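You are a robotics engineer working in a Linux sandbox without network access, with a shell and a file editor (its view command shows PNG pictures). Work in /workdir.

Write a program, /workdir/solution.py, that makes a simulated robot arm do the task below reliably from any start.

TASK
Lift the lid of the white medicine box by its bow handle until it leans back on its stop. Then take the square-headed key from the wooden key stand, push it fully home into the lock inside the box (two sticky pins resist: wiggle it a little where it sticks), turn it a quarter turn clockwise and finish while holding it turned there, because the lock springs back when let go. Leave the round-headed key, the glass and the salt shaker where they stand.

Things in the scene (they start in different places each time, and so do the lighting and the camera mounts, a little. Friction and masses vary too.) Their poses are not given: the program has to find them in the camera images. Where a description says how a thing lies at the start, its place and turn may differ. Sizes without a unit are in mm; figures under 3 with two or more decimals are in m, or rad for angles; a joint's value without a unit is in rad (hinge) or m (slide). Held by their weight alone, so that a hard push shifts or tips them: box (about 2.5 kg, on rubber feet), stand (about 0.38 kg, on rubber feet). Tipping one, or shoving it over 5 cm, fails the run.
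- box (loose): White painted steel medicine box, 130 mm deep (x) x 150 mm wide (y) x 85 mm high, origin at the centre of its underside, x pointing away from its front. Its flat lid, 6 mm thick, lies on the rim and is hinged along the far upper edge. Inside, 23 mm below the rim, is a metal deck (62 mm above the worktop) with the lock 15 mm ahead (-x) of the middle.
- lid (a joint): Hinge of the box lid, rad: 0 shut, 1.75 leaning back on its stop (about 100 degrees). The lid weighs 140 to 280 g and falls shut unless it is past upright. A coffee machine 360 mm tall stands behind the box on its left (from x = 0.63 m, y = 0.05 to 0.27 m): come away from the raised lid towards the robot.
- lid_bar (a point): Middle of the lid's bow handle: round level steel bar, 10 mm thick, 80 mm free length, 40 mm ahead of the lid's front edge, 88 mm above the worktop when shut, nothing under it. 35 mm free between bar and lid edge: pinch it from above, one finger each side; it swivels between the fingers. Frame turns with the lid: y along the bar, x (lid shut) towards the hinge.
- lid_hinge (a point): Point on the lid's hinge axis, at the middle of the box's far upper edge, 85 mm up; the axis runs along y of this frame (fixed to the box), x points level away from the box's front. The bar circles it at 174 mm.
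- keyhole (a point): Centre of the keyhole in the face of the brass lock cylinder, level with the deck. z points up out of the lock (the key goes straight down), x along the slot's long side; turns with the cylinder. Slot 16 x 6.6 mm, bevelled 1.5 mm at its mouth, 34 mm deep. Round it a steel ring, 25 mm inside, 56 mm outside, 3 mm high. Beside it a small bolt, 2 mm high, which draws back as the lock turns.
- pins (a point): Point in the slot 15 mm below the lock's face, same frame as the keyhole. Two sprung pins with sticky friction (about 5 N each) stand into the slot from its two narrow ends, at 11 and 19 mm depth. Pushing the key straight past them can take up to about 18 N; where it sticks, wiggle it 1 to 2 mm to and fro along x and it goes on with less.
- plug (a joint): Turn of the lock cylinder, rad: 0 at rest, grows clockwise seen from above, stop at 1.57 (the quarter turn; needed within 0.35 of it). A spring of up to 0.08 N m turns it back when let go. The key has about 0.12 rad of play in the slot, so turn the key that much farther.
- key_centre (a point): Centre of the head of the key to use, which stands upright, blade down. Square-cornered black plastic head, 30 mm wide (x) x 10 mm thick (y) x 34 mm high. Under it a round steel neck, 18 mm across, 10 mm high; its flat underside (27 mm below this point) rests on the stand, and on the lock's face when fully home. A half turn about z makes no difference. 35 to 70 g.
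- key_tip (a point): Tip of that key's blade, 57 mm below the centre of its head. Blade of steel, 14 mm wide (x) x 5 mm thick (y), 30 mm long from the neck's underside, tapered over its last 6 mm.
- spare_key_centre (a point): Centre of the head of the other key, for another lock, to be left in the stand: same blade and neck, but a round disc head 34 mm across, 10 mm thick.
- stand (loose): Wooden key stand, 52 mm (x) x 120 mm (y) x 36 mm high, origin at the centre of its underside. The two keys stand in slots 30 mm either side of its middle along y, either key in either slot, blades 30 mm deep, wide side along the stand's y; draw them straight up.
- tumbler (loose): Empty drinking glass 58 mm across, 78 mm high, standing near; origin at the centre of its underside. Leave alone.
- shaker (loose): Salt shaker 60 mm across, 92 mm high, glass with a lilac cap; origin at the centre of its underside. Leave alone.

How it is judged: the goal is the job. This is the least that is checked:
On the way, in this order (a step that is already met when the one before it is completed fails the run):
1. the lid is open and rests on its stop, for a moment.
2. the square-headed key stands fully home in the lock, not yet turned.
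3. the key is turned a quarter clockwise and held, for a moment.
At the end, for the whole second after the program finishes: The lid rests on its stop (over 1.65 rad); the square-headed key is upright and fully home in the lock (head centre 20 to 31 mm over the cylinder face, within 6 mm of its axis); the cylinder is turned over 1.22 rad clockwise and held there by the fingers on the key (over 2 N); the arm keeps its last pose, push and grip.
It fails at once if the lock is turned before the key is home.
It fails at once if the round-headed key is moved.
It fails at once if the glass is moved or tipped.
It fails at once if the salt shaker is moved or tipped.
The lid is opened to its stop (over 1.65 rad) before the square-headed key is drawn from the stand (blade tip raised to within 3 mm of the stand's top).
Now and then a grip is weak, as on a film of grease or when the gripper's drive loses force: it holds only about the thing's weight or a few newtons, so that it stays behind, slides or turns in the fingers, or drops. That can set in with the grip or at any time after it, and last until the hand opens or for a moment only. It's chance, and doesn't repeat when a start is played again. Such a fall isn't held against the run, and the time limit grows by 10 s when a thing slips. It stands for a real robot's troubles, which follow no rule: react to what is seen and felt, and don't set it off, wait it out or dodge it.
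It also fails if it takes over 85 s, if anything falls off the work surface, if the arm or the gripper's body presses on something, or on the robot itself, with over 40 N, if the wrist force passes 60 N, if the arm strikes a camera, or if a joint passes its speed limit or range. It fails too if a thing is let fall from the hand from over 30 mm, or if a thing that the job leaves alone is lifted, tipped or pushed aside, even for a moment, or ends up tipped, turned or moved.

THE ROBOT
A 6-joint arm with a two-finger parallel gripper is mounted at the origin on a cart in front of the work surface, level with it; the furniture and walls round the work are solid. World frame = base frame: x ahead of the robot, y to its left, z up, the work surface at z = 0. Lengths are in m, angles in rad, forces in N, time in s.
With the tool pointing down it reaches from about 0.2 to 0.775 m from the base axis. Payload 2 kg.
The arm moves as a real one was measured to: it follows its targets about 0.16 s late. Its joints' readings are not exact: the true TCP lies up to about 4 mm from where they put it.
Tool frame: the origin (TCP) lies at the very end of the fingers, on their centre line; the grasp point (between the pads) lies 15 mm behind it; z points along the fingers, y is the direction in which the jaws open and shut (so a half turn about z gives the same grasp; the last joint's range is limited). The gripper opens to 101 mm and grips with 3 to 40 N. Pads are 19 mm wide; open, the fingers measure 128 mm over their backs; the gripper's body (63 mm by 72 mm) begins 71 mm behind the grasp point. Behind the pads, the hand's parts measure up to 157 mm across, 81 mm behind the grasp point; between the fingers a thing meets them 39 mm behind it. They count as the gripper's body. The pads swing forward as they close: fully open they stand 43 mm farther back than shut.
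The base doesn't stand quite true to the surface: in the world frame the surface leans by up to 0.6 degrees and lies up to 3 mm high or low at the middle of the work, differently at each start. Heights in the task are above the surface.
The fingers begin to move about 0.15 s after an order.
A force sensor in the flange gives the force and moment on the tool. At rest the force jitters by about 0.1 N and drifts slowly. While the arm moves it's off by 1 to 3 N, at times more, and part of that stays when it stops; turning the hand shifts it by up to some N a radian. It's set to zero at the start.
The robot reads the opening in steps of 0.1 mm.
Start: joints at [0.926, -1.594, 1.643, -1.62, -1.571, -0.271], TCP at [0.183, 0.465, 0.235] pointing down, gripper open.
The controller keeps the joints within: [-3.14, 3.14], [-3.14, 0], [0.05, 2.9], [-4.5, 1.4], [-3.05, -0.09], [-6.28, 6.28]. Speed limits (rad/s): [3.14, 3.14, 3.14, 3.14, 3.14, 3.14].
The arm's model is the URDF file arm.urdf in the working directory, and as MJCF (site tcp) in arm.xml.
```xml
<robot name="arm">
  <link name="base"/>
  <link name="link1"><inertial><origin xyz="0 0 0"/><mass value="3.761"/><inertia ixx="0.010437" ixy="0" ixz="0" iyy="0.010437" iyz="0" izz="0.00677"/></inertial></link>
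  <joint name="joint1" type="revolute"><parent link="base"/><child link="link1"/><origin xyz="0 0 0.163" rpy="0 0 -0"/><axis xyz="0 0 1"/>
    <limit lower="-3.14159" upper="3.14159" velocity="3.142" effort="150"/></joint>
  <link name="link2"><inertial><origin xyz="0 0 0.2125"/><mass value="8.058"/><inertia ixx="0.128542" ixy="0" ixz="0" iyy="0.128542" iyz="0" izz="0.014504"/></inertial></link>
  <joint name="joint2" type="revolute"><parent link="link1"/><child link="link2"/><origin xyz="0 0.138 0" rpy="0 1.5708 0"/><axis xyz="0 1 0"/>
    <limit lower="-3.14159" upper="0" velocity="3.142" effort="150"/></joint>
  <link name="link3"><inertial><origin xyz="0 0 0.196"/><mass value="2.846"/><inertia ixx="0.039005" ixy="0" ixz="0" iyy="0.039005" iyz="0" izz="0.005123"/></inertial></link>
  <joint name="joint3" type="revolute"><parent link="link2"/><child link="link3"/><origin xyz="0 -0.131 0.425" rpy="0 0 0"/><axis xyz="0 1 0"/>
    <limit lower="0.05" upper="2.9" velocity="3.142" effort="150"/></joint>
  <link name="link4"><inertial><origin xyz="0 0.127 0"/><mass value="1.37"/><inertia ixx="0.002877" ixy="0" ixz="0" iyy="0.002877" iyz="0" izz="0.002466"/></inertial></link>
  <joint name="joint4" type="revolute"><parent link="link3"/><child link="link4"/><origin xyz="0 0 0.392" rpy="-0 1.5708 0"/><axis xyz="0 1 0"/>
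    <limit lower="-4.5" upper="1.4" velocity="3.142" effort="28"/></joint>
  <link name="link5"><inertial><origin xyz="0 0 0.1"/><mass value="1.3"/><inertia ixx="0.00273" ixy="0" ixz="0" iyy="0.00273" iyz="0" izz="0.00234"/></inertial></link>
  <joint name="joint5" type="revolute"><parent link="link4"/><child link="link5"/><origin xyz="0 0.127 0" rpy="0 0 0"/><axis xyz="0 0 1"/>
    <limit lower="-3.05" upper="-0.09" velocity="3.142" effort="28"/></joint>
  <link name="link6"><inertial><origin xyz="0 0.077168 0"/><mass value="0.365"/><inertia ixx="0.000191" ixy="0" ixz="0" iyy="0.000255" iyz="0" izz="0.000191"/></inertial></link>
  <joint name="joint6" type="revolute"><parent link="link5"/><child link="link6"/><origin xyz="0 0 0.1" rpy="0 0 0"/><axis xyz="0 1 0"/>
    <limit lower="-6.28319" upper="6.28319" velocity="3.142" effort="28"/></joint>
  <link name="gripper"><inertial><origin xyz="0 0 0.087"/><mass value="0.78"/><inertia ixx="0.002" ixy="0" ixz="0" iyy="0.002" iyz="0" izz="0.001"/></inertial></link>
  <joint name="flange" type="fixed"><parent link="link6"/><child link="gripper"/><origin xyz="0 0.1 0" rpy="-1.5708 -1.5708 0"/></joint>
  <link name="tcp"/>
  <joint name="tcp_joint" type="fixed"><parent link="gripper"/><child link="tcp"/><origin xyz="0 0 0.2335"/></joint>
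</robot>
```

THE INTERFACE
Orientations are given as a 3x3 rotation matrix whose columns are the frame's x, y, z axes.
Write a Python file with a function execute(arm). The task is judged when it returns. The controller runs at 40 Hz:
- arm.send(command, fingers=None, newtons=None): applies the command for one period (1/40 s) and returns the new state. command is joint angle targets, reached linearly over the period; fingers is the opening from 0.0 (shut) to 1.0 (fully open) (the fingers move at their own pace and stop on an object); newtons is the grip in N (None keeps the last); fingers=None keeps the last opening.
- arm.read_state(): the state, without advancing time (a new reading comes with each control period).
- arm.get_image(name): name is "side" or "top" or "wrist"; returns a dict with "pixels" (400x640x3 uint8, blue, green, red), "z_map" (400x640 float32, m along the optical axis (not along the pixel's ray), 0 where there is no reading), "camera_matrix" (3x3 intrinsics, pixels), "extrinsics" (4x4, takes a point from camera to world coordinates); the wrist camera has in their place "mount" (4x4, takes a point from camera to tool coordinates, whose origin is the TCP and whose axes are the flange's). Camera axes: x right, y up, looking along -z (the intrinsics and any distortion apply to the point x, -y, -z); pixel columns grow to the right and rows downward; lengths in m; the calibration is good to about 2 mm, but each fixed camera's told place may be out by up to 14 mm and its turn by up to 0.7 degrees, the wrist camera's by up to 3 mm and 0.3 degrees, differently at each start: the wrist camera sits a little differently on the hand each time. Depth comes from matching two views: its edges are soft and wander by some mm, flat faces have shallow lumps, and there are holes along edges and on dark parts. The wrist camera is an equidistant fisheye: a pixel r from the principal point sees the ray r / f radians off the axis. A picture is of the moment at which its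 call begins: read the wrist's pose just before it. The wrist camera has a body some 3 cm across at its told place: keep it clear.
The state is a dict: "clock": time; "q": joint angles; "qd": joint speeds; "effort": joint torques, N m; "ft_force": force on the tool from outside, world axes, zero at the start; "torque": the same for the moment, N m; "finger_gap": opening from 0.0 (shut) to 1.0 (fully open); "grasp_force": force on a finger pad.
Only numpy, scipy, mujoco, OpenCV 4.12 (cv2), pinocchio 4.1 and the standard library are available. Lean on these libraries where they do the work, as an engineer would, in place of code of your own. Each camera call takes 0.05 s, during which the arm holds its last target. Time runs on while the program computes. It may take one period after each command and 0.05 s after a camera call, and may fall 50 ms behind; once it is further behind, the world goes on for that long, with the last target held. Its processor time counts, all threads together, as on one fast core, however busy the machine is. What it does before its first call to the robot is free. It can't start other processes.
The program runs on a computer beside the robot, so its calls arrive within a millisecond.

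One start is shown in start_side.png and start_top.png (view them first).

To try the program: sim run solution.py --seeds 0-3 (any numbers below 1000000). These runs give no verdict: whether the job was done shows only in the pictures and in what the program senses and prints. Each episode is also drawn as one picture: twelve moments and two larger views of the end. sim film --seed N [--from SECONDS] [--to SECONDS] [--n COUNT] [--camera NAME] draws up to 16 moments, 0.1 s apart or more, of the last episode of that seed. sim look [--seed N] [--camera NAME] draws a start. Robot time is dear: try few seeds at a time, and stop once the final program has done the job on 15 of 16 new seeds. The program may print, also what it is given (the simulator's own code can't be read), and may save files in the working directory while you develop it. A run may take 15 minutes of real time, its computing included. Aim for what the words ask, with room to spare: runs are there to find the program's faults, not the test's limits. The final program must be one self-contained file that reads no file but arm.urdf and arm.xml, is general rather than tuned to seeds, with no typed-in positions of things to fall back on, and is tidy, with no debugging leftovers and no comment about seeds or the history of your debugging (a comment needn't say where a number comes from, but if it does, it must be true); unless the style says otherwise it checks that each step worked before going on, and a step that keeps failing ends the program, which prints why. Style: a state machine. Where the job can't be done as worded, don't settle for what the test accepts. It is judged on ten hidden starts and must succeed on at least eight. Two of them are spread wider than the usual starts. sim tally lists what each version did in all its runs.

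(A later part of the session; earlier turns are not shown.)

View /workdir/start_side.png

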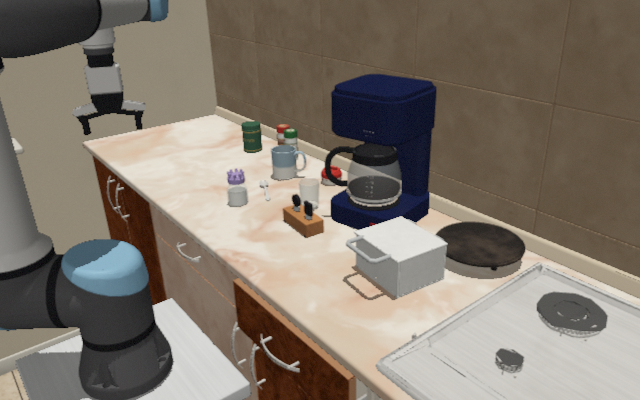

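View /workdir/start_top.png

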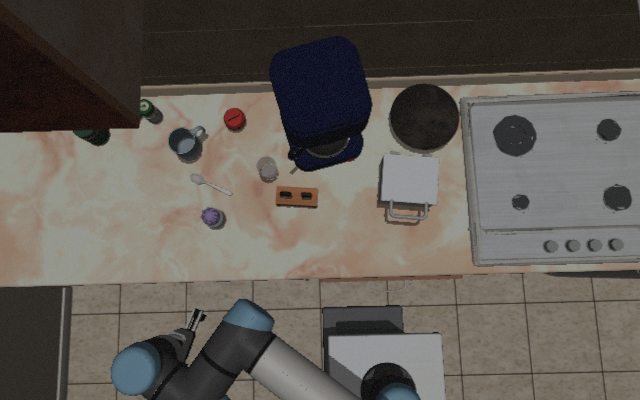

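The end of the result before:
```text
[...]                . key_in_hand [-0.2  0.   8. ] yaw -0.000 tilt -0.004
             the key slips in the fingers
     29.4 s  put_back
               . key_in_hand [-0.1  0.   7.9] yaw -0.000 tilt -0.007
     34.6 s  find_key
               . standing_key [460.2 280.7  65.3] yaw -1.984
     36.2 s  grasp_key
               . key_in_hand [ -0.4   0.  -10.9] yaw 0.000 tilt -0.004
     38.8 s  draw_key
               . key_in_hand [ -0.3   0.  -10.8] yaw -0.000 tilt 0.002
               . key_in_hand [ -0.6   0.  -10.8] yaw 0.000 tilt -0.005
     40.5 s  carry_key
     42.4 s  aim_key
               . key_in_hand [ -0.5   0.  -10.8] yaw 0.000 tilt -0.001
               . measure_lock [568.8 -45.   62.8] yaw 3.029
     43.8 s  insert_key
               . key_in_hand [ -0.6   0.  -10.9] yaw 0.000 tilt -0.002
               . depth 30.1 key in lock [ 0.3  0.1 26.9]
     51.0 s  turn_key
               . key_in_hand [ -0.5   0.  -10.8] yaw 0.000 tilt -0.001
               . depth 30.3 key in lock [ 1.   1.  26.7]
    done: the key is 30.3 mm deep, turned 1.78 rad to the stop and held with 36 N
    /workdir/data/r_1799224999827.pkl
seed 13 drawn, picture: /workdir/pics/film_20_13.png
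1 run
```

```bash
cd /workdir; awk 'length>112{print FILENAME": "FNR": "length}' solution.py; wc -l solution.py; python3 -m pyflakes solution.py 2>&1 | head; sed -n '1,75p' solution.py; sim run solution.py --seeds 100-107 > fin1.txt; grep -v -E '^ +[0-9.]+ s  |printed' fin1.txt | cut -c1-150
```

```text
solution.py: 936: 113
1000 solution.py
"""Open the medicine box, put the square-headed key into its lock, turn it and hold it.

The top camera finds the box and the key stand roughly, the wrist camera measures each thing
from close by, and every contact is made under force control. `Job` is the state machine.
Lengths are in m, angles in rad, forces in N. Poses are pinocchio SE3.
"""
from collections import Counter

import cv2
import numpy as np
import pinocchio as pin
from scipy.optimize import least_squares
from scipy.spatial import cKDTree

cv2.setNumThreads(1)

X, Y, Z = np.eye(3)

# Robot
DT = 1 / 40
JOINT_LOW = np.array([-3.14, -3.14, 0.05, -4.5, -3.05, -6.28])
JOINT_HIGH = np.array([3.14, 0.0, 2.9, 1.4, -0.09, 6.28])
JOINT_SPEED = 2.0
FULL_OPENING = 0.101
PAD_WIDTH = 0.019
CAMERA_OFFSET = 0.08        # of the wrist camera, along the tool's x
FINGER_LINK = 0.055         # radius on which the pads swing
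OPENING = 0.032             # finger gap for coming down over the bar or an upright key
EMPTY_GAP = 0.004           # fingers closer than this hold nothing
ADMITTANCE = 0.00035        # m/s of yielding for each N of contact force
COLLISION_FORCE = 25.0
SENSOR_LEVER = 0.35         # side load on the key's blade to moment reading

# Box: origin under its middle, x towards the hinge
LID_SIZE = np.array([0.130, 0.150])
LID_TOP = 0.091
RIM = 0.085
BAR = np.array([-0.105, 0.0, 0.088])
BAR_THICKNESS = 0.010
BAR_RADIUS = 0.174
HINGE = np.array([BAR[0] + BAR_RADIUS, 0.0, RIM])
LID_STOP = 1.75
KEYHOLE = np.array([-0.015, 0.0, 0.062])
RING_HEIGHT = 0.003
PLUG_STOP = 1.57
KEY_PLAY = 0.12

# Key: origin in the middle of its head, x along the wide side, blade towards -z
HEAD = np.array([0.030, 0.010, 0.034])
NECK_RADIUS = 0.009
NECK_DROP = 0.027
TIP_DROP = 0.057
BLADE_LENGTH = TIP_DROP - NECK_DROP
BLADE = np.array([0.014, 0.005, BLADE_LENGTH])

# Stand: origin under its middle, y along the row of slots
STAND_SIZE = np.array([0.052, 0.120])
STAND_TOP = 0.036
SLOT_OFFSET = 0.030

COFFEE_MACHINE_X = 0.63

BAR_FORCE = 14.0
KEY_FORCE = 40.0
CARRY_HEIGHT = RIM + 0.025 + TIP_DROP       # of the key's head
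MAX_TRIES = 4


class Failure(Exception):
    """The job cannot go on."""


# ---------------------------------------------------------------- geometry

def frame(point=(0, 0, 0), yaw=0.0):
seed 100: ran (35.5 s)
  peaks (forces smoothed over 0.04 s; joint_speed as a share of its limit): {'wrist_N': 13.94, 'joint_speed': 0.61}
    done: the key is 30.1 mm deep, turned 1.79 rad to the stop and held with 36 N
seed 101: ran (36.2 s)
  peaks (forces smoothed over 0.04 s; joint_speed as a share of its limit): {'wrist_N': 14.65, 'joint_speed': 0.61}
    done: the key is 29.8 mm deep, turned 1.79 rad to the stop and held with 36 N
seed 102: ran (34.95 s)
  peaks (forces smoothed over 0.04 s; joint_speed as a share of its limit): {'wrist_N': 15.29, 'joint_speed': 0.61}
    done: the key is 29.9 mm deep, turned 1.77 rad to the stop and held with 35 N
seed 103: ran (35.4 s)
  peaks (forces smoothed over 0.04 s; joint_speed as a share of its limit): {'wrist_N': 15.45, 'joint_speed': 0.61}
    done: the key is 29.9 mm deep, turned 1.78 rad to the stop and held with 36 N
seed 104: ran (35.3 s)
  peaks (forces smoothed over 0.04 s; joint_speed as a share of its limit): {'wrist_N': 14.76, 'joint_speed': 0.61}
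    done: the key is 30.2 mm deep, turned 1.78 rad to the stop and held with 36 N
seed 105: ran (34.43 s)
  peaks (forces smoothed over 0.04 s; joint_speed as a share of its limit): {'wrist_N': 16.16, 'joint_speed': 0.6}
    done: the key is 30.2 mm deep, turned 1.78 rad to the stop and held with 36 N
seed 106: ran (42.08 s)
  peaks (forces smoothed over 0.04 s; joint_speed as a share of its limit): {'wrist_N': 15.86, 'joint_speed': 0.62}
             the key slips in the fingers
    done: the key is 30.0 mm deep, turned 1.76 rad to the stop and held with 36 N
seed 107: ran (34.98 s)
  peaks (forces smoothed over 0.04 s; joint_speed as a share of its limit): {'wrist_N': 15.11, 'joint_speed': 0.61}
    done: the key is 30.1 mm deep, turned 1.78 rad to the stop and held with 35 N
seed 100 drawn, picture: /workdir/pics/film_28_100.png
seed 101 drawn, picture: /workdir/pics/film_28_101.png
seed 102 drawn, picture: /workdir/pics/film_28_102.png
seed 103 drawn, picture: /workdir/pics/film_28_103.png
seed 104 drawn, picture: /workdir/pics/film_28_104.png
seed 105 drawn, picture: /workdir/pics/film_28_105.png
seed 106 drawn, picture: /workdir/pics/film_28_106.png
seed 107 drawn, picture: /workdir/pics/film_28_107.png
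8 run
```

```bash
cd /workdir; sed -n '/seed 106: ran/,/done/p' fin1.txt; sim run solution.py --seeds 108-115 > fin2.txt; grep -v -E '^ +[0-9.]+ s  |printed' fin2.txt | cut -c1-150
python3 - <<'E'
import cv2,glob,numpy as np
for j,rg in enumerate((range(100,108),range(108,116))):
    I=[cv2.resize(cv2.imread(glob.glob(f'pics/film_*_{s}.png')[0])[675:],None,fx=.8,fy=.8) for s in rg]
    cv2.imwrite(f'm{j}.png',np.vstack([np.hstack(I[i:i+2]) for i in(0,2,4,6)]))
E
```

View /workdir/m0.png

View /workdir/m1.png

```text
seed 106: ran (42.08 s)
  peaks (forces smoothed over 0.04 s; joint_speed as a share of its limit): {'wrist_N': 15.86, 'joint_speed': 0.62}
  printed:
      0.0 s  survey
      0.1 s  measure_box
      2.8 s  grasp_bar
      5.9 s  swing_lid
     10.8 s  leave_lid
     11.7 s  check_lid
     12.8 s  choose_key
     14.5 s  grasp_key
     17.2 s  draw_key
             the key slips in the fingers
     17.9 s  put_back
     18.9 s  find_key
     20.3 s  grasp_key
     22.9 s  draw_key
     24.6 s  carry_key
     27.5 s  aim_key
     28.9 s  insert_key
     36.3 s  turn_key
    done: the key is 30.0 mm deep, turned 1.76 rad to the stop and held with 36 N
seed 108: ran (34.58 s)
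  peaks (forces smoothed over 0.04 s; joint_speed as a share of its limit): {'wrist_N': 14.88, 'joint_speed': 0.6}
    done: the key is 30.0 mm deep, turned 1.77 rad to the stop and held with 35 N
seed 109: ran (35.93 s)
  peaks (forces smoothed over 0.04 s; joint_speed as a share of its limit): {'wrist_N': 14.58, 'joint_speed': 0.61}
    done: the key is 30.1 mm deep, turned 1.78 rad to the stop and held with 36 N
seed 110: ran (36.05 s)
  peaks (forces smoothed over 0.04 s; joint_speed as a share of its limit): {'wrist_N': 15.38, 'joint_speed': 0.6}
    done: the key is 30.0 mm deep, turned 1.78 rad to the stop and held with 36 N
seed 111: ran (34.98 s)
  peaks (forces smoothed over 0.04 s; joint_speed as a share of its limit): {'wrist_N': 15.23, 'joint_speed': 0.61}
    done: the key is 30.3 mm deep, turned 1.79 rad to the stop and held with 36 N
seed 112: ran (34.7 s)
  peaks (forces smoothed over 0.04 s; joint_speed as a share of its limit): {'wrist_N': 14.99, 'joint_speed': 0.61}
    done: the key is 30.0 mm deep, turned 1.78 rad to the stop and held with 36 N
seed 113: ran (36.38 s)
  peaks (forces smoothed over 0.04 s; joint_speed as a share of its limit): {'wrist_N': 14.8, 'joint_speed': 0.62}
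    done: the key is 30.3 mm deep, turned 1.79 rad to the stop and held with 36 N
seed 114: ran (35.9 s)
  peaks (forces smoothed over 0.04 s; joint_speed as a share of its limit): {'wrist_N': 15.21, 'joint_speed': 0.61}
    done: the key is 30.1 mm deep, turned 1.78 rad to the stop and held with 35 N
seed 115: ran (35.55 s)
  peaks (forces smoothed over 0.04 s; joint_speed as a share of its limit): {'wrist_N': 15.56, 'joint_speed': 0.61}
    done: the key is 30.4 mm deep, turned 1.78 rad to the stop and held with 35 N
seed 108 drawn, picture: /workdir/pics/film_36_108.png
seed 109 drawn, picture: /workdir/pics/film_36_109.png
seed 110 drawn, picture: /workdir/pics/film_36_110.png
seed 111 drawn, picture: /workdir/pics/film_36_111.png
seed 112 drawn, picture: /workdir/pics/film_36_112.png
seed 113 drawn, picture: /workdir/pics/film_36_113.png
seed 114 drawn, picture: /workdir/pics/film_36_114.png
seed 115 drawn, picture: /workdir/pics/film_36_115.png
8 run
```

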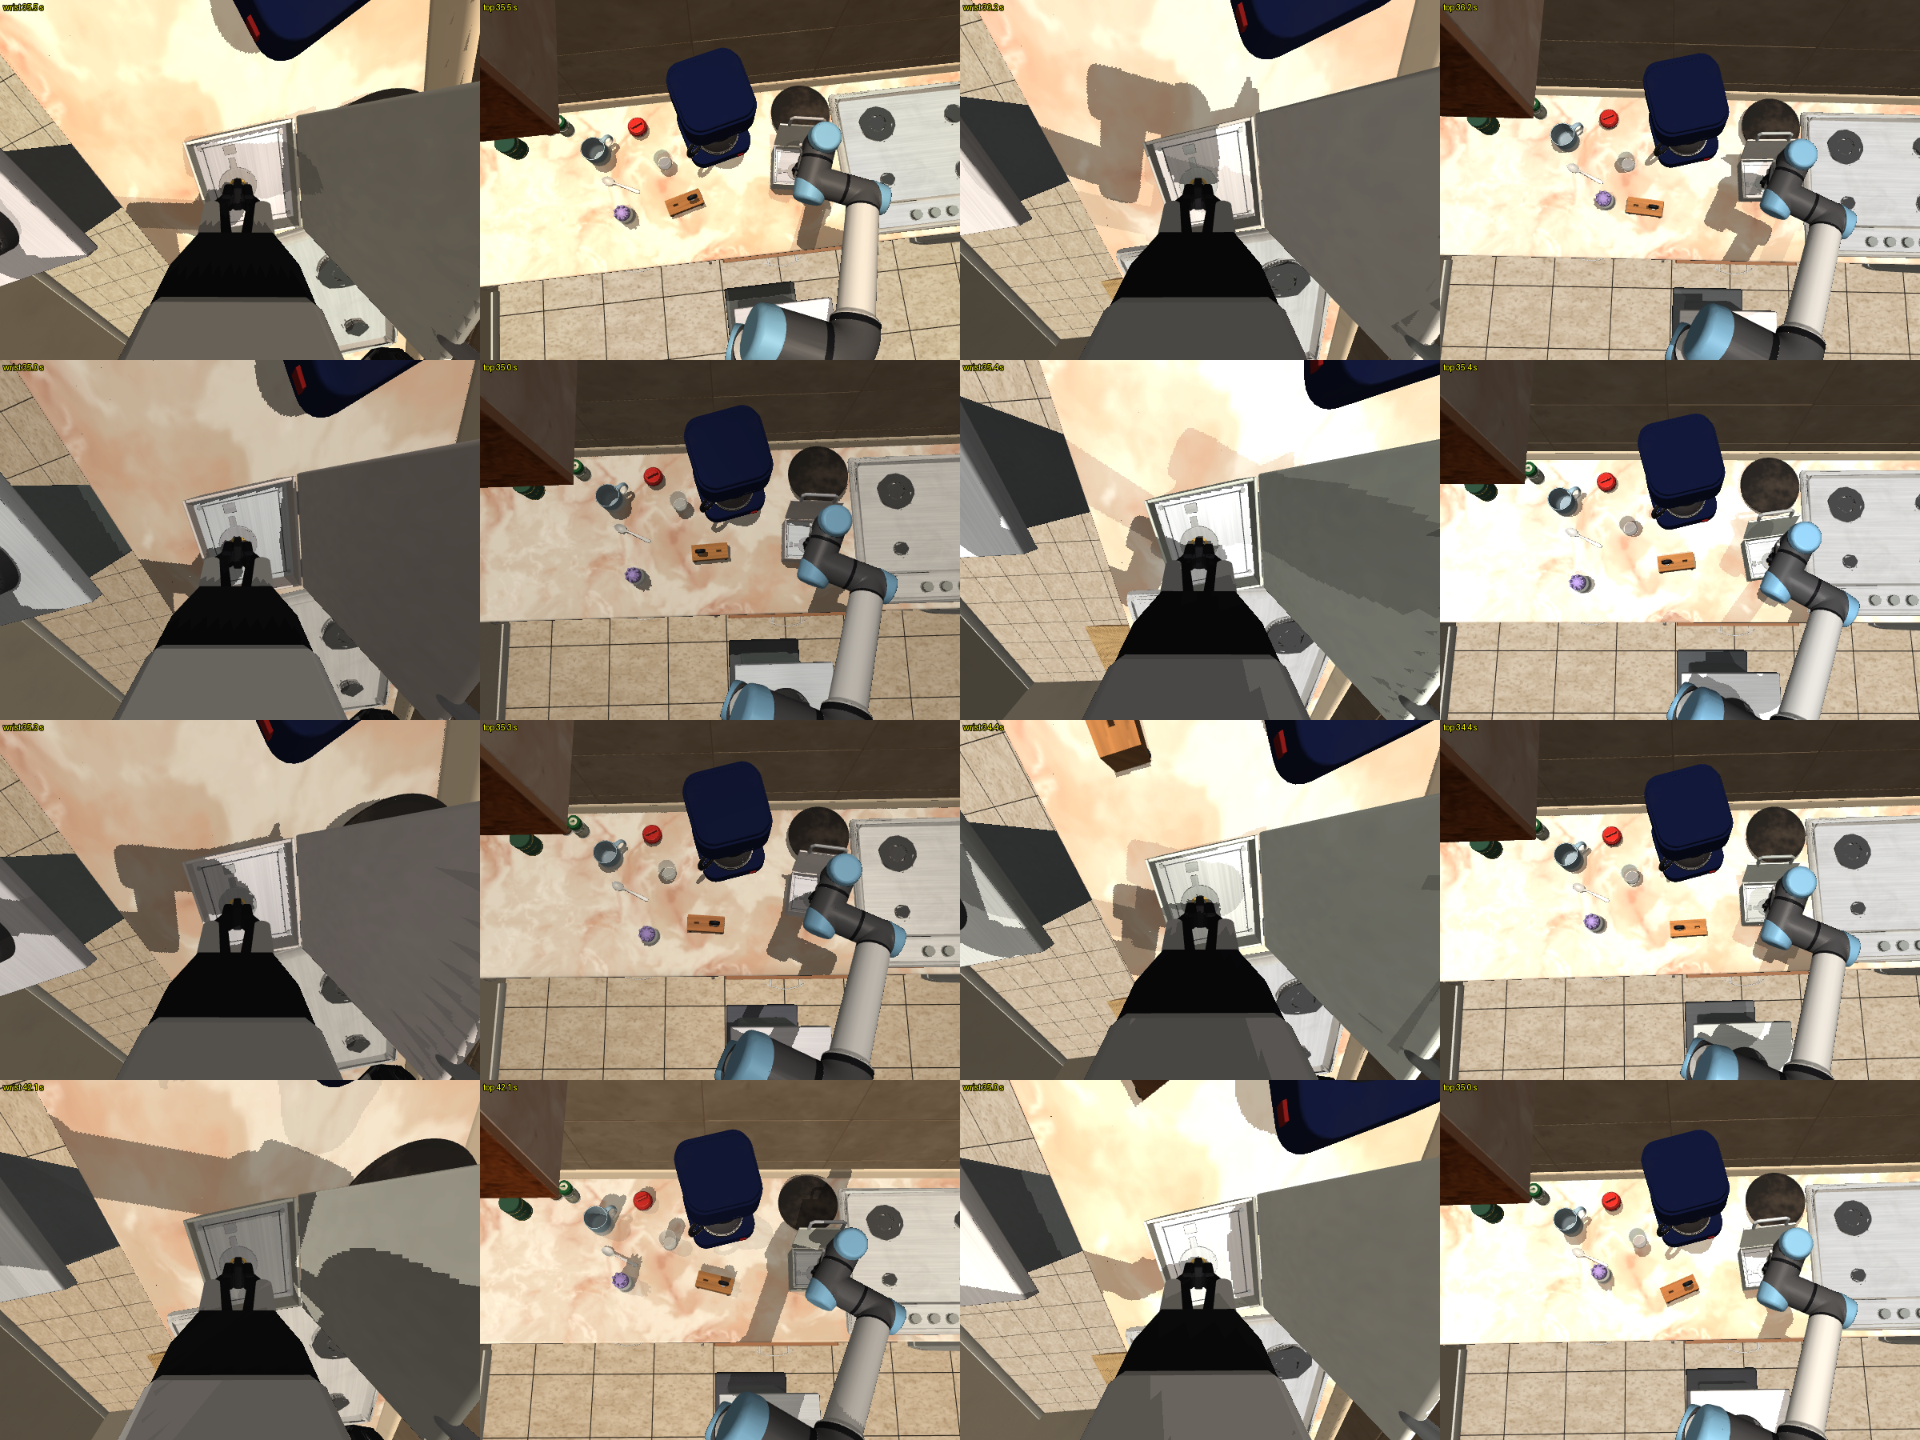

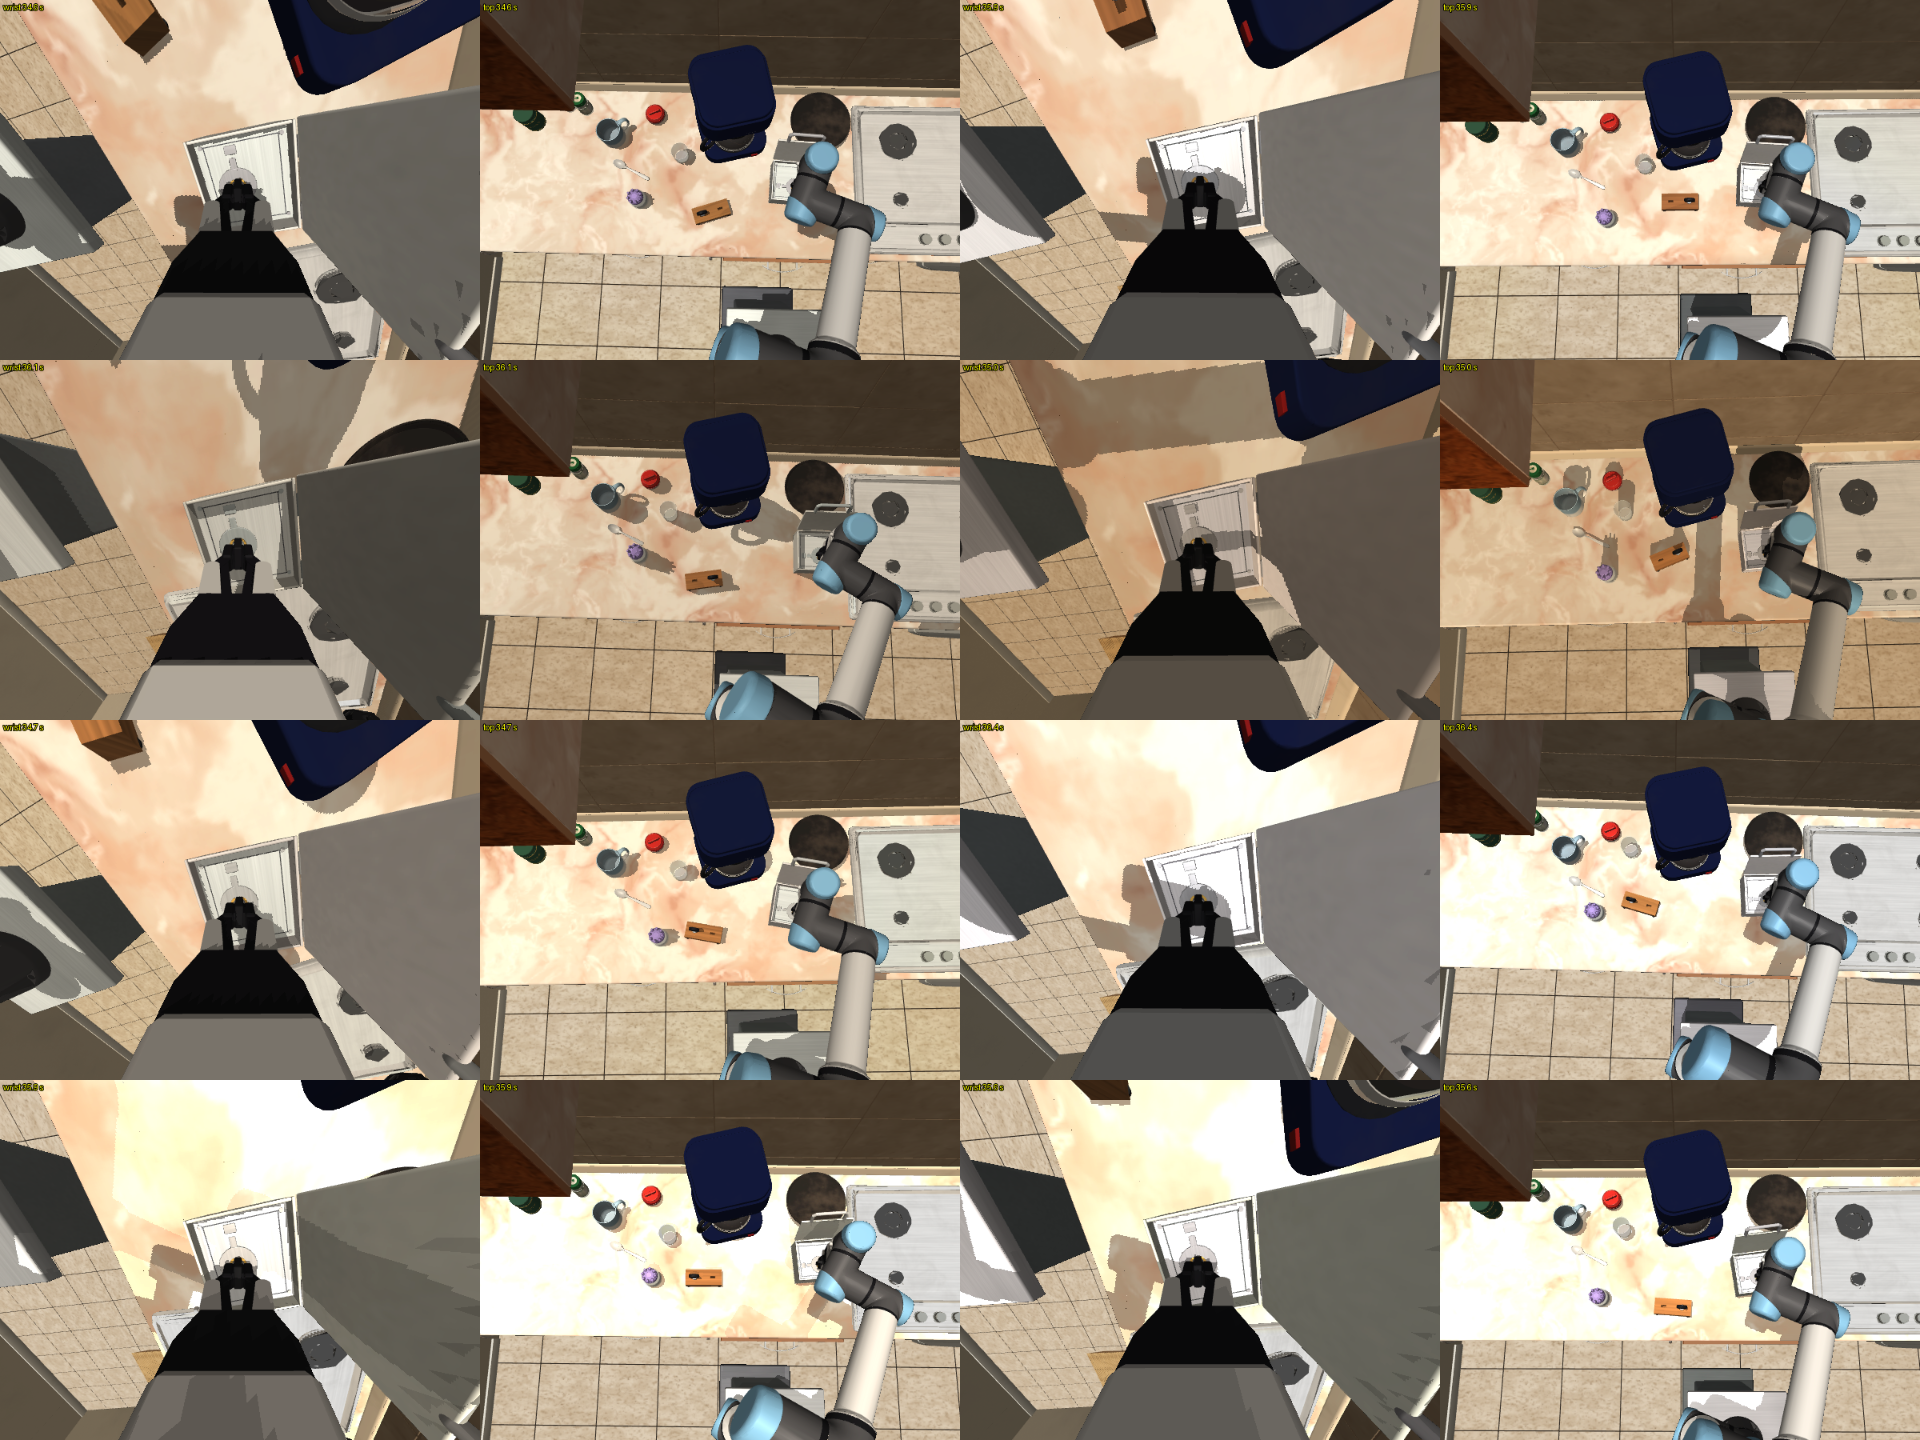

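```bash
cd /workdir; sim tally | tail -30; grep -n -i -E 'seed|debug|pickle|open\(|/workdir|todo' solution.py
```

```text
versions 1-1: 1 runs
version 2, dev/run.py: 2 runs, on seeds 4,6; peak wrist force 2 N, highest fall 0 mm, largest shift of a thing to be left alone 0 mm
version 3, dev/run.py: 1 runs, on seeds 6; peak wrist force 40 N, highest fall 0 mm, largest shift of a thing to be left alone 0 mm
version 4, dev/run.py: 1 runs, on seeds 6; peak wrist force 20 N, highest fall 0 mm, largest shift of a thing to be left alone 0 mm
version 5, dev/run.py: 1 runs, on seeds 1; peak wrist force 15 N, highest fall 0 mm, largest shift of a thing to be left alone 0 mm
version 6, dev/run.py: 8 runs, on seeds 10-17; peak wrist force 15 N, highest fall 0 mm, largest shift of a thing to be left alone 0 mm
version 7, dev/inj_a.py: 1 runs, on seeds 11; peak wrist force 18 N, highest fall 71 mm, largest shift of a thing to be left alone 0 mm
version 8, dev/inj_b.py: 1 runs, on seeds 17; peak wrist force 16 N, highest fall 30 mm, largest shift of a thing to be left alone 0 mm
version 9, dev/inj_c.py: 1 runs, on seeds 20; peak wrist force 15 N, highest fall 0 mm, largest shift of a thing to be left alone 0 mm
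version 10, dev/inj_d.py: 1 runs, on seeds 21; peak wrist force 15 N, highest fall 4 mm, largest shift of a thing to be left alone 1 mm
version 11, dev/inj_e.py: 1 runs, on seeds 22; peak wrist force 16 N, highest fall 25 mm, largest shift of a thing to be left alone 0 mm
version 12, dev/inj_f.py: 1 runs, on seeds 13; peak wrist force 16 N, highest fall 0 mm, largest shift of a thing to be left alone 0 mm
version 13, solution.py as it stands: 16 runs, on seeds 100-115; peak wrist force 16 N, highest fall 0 mm, largest shift of a thing to be left alone 1 mm
```

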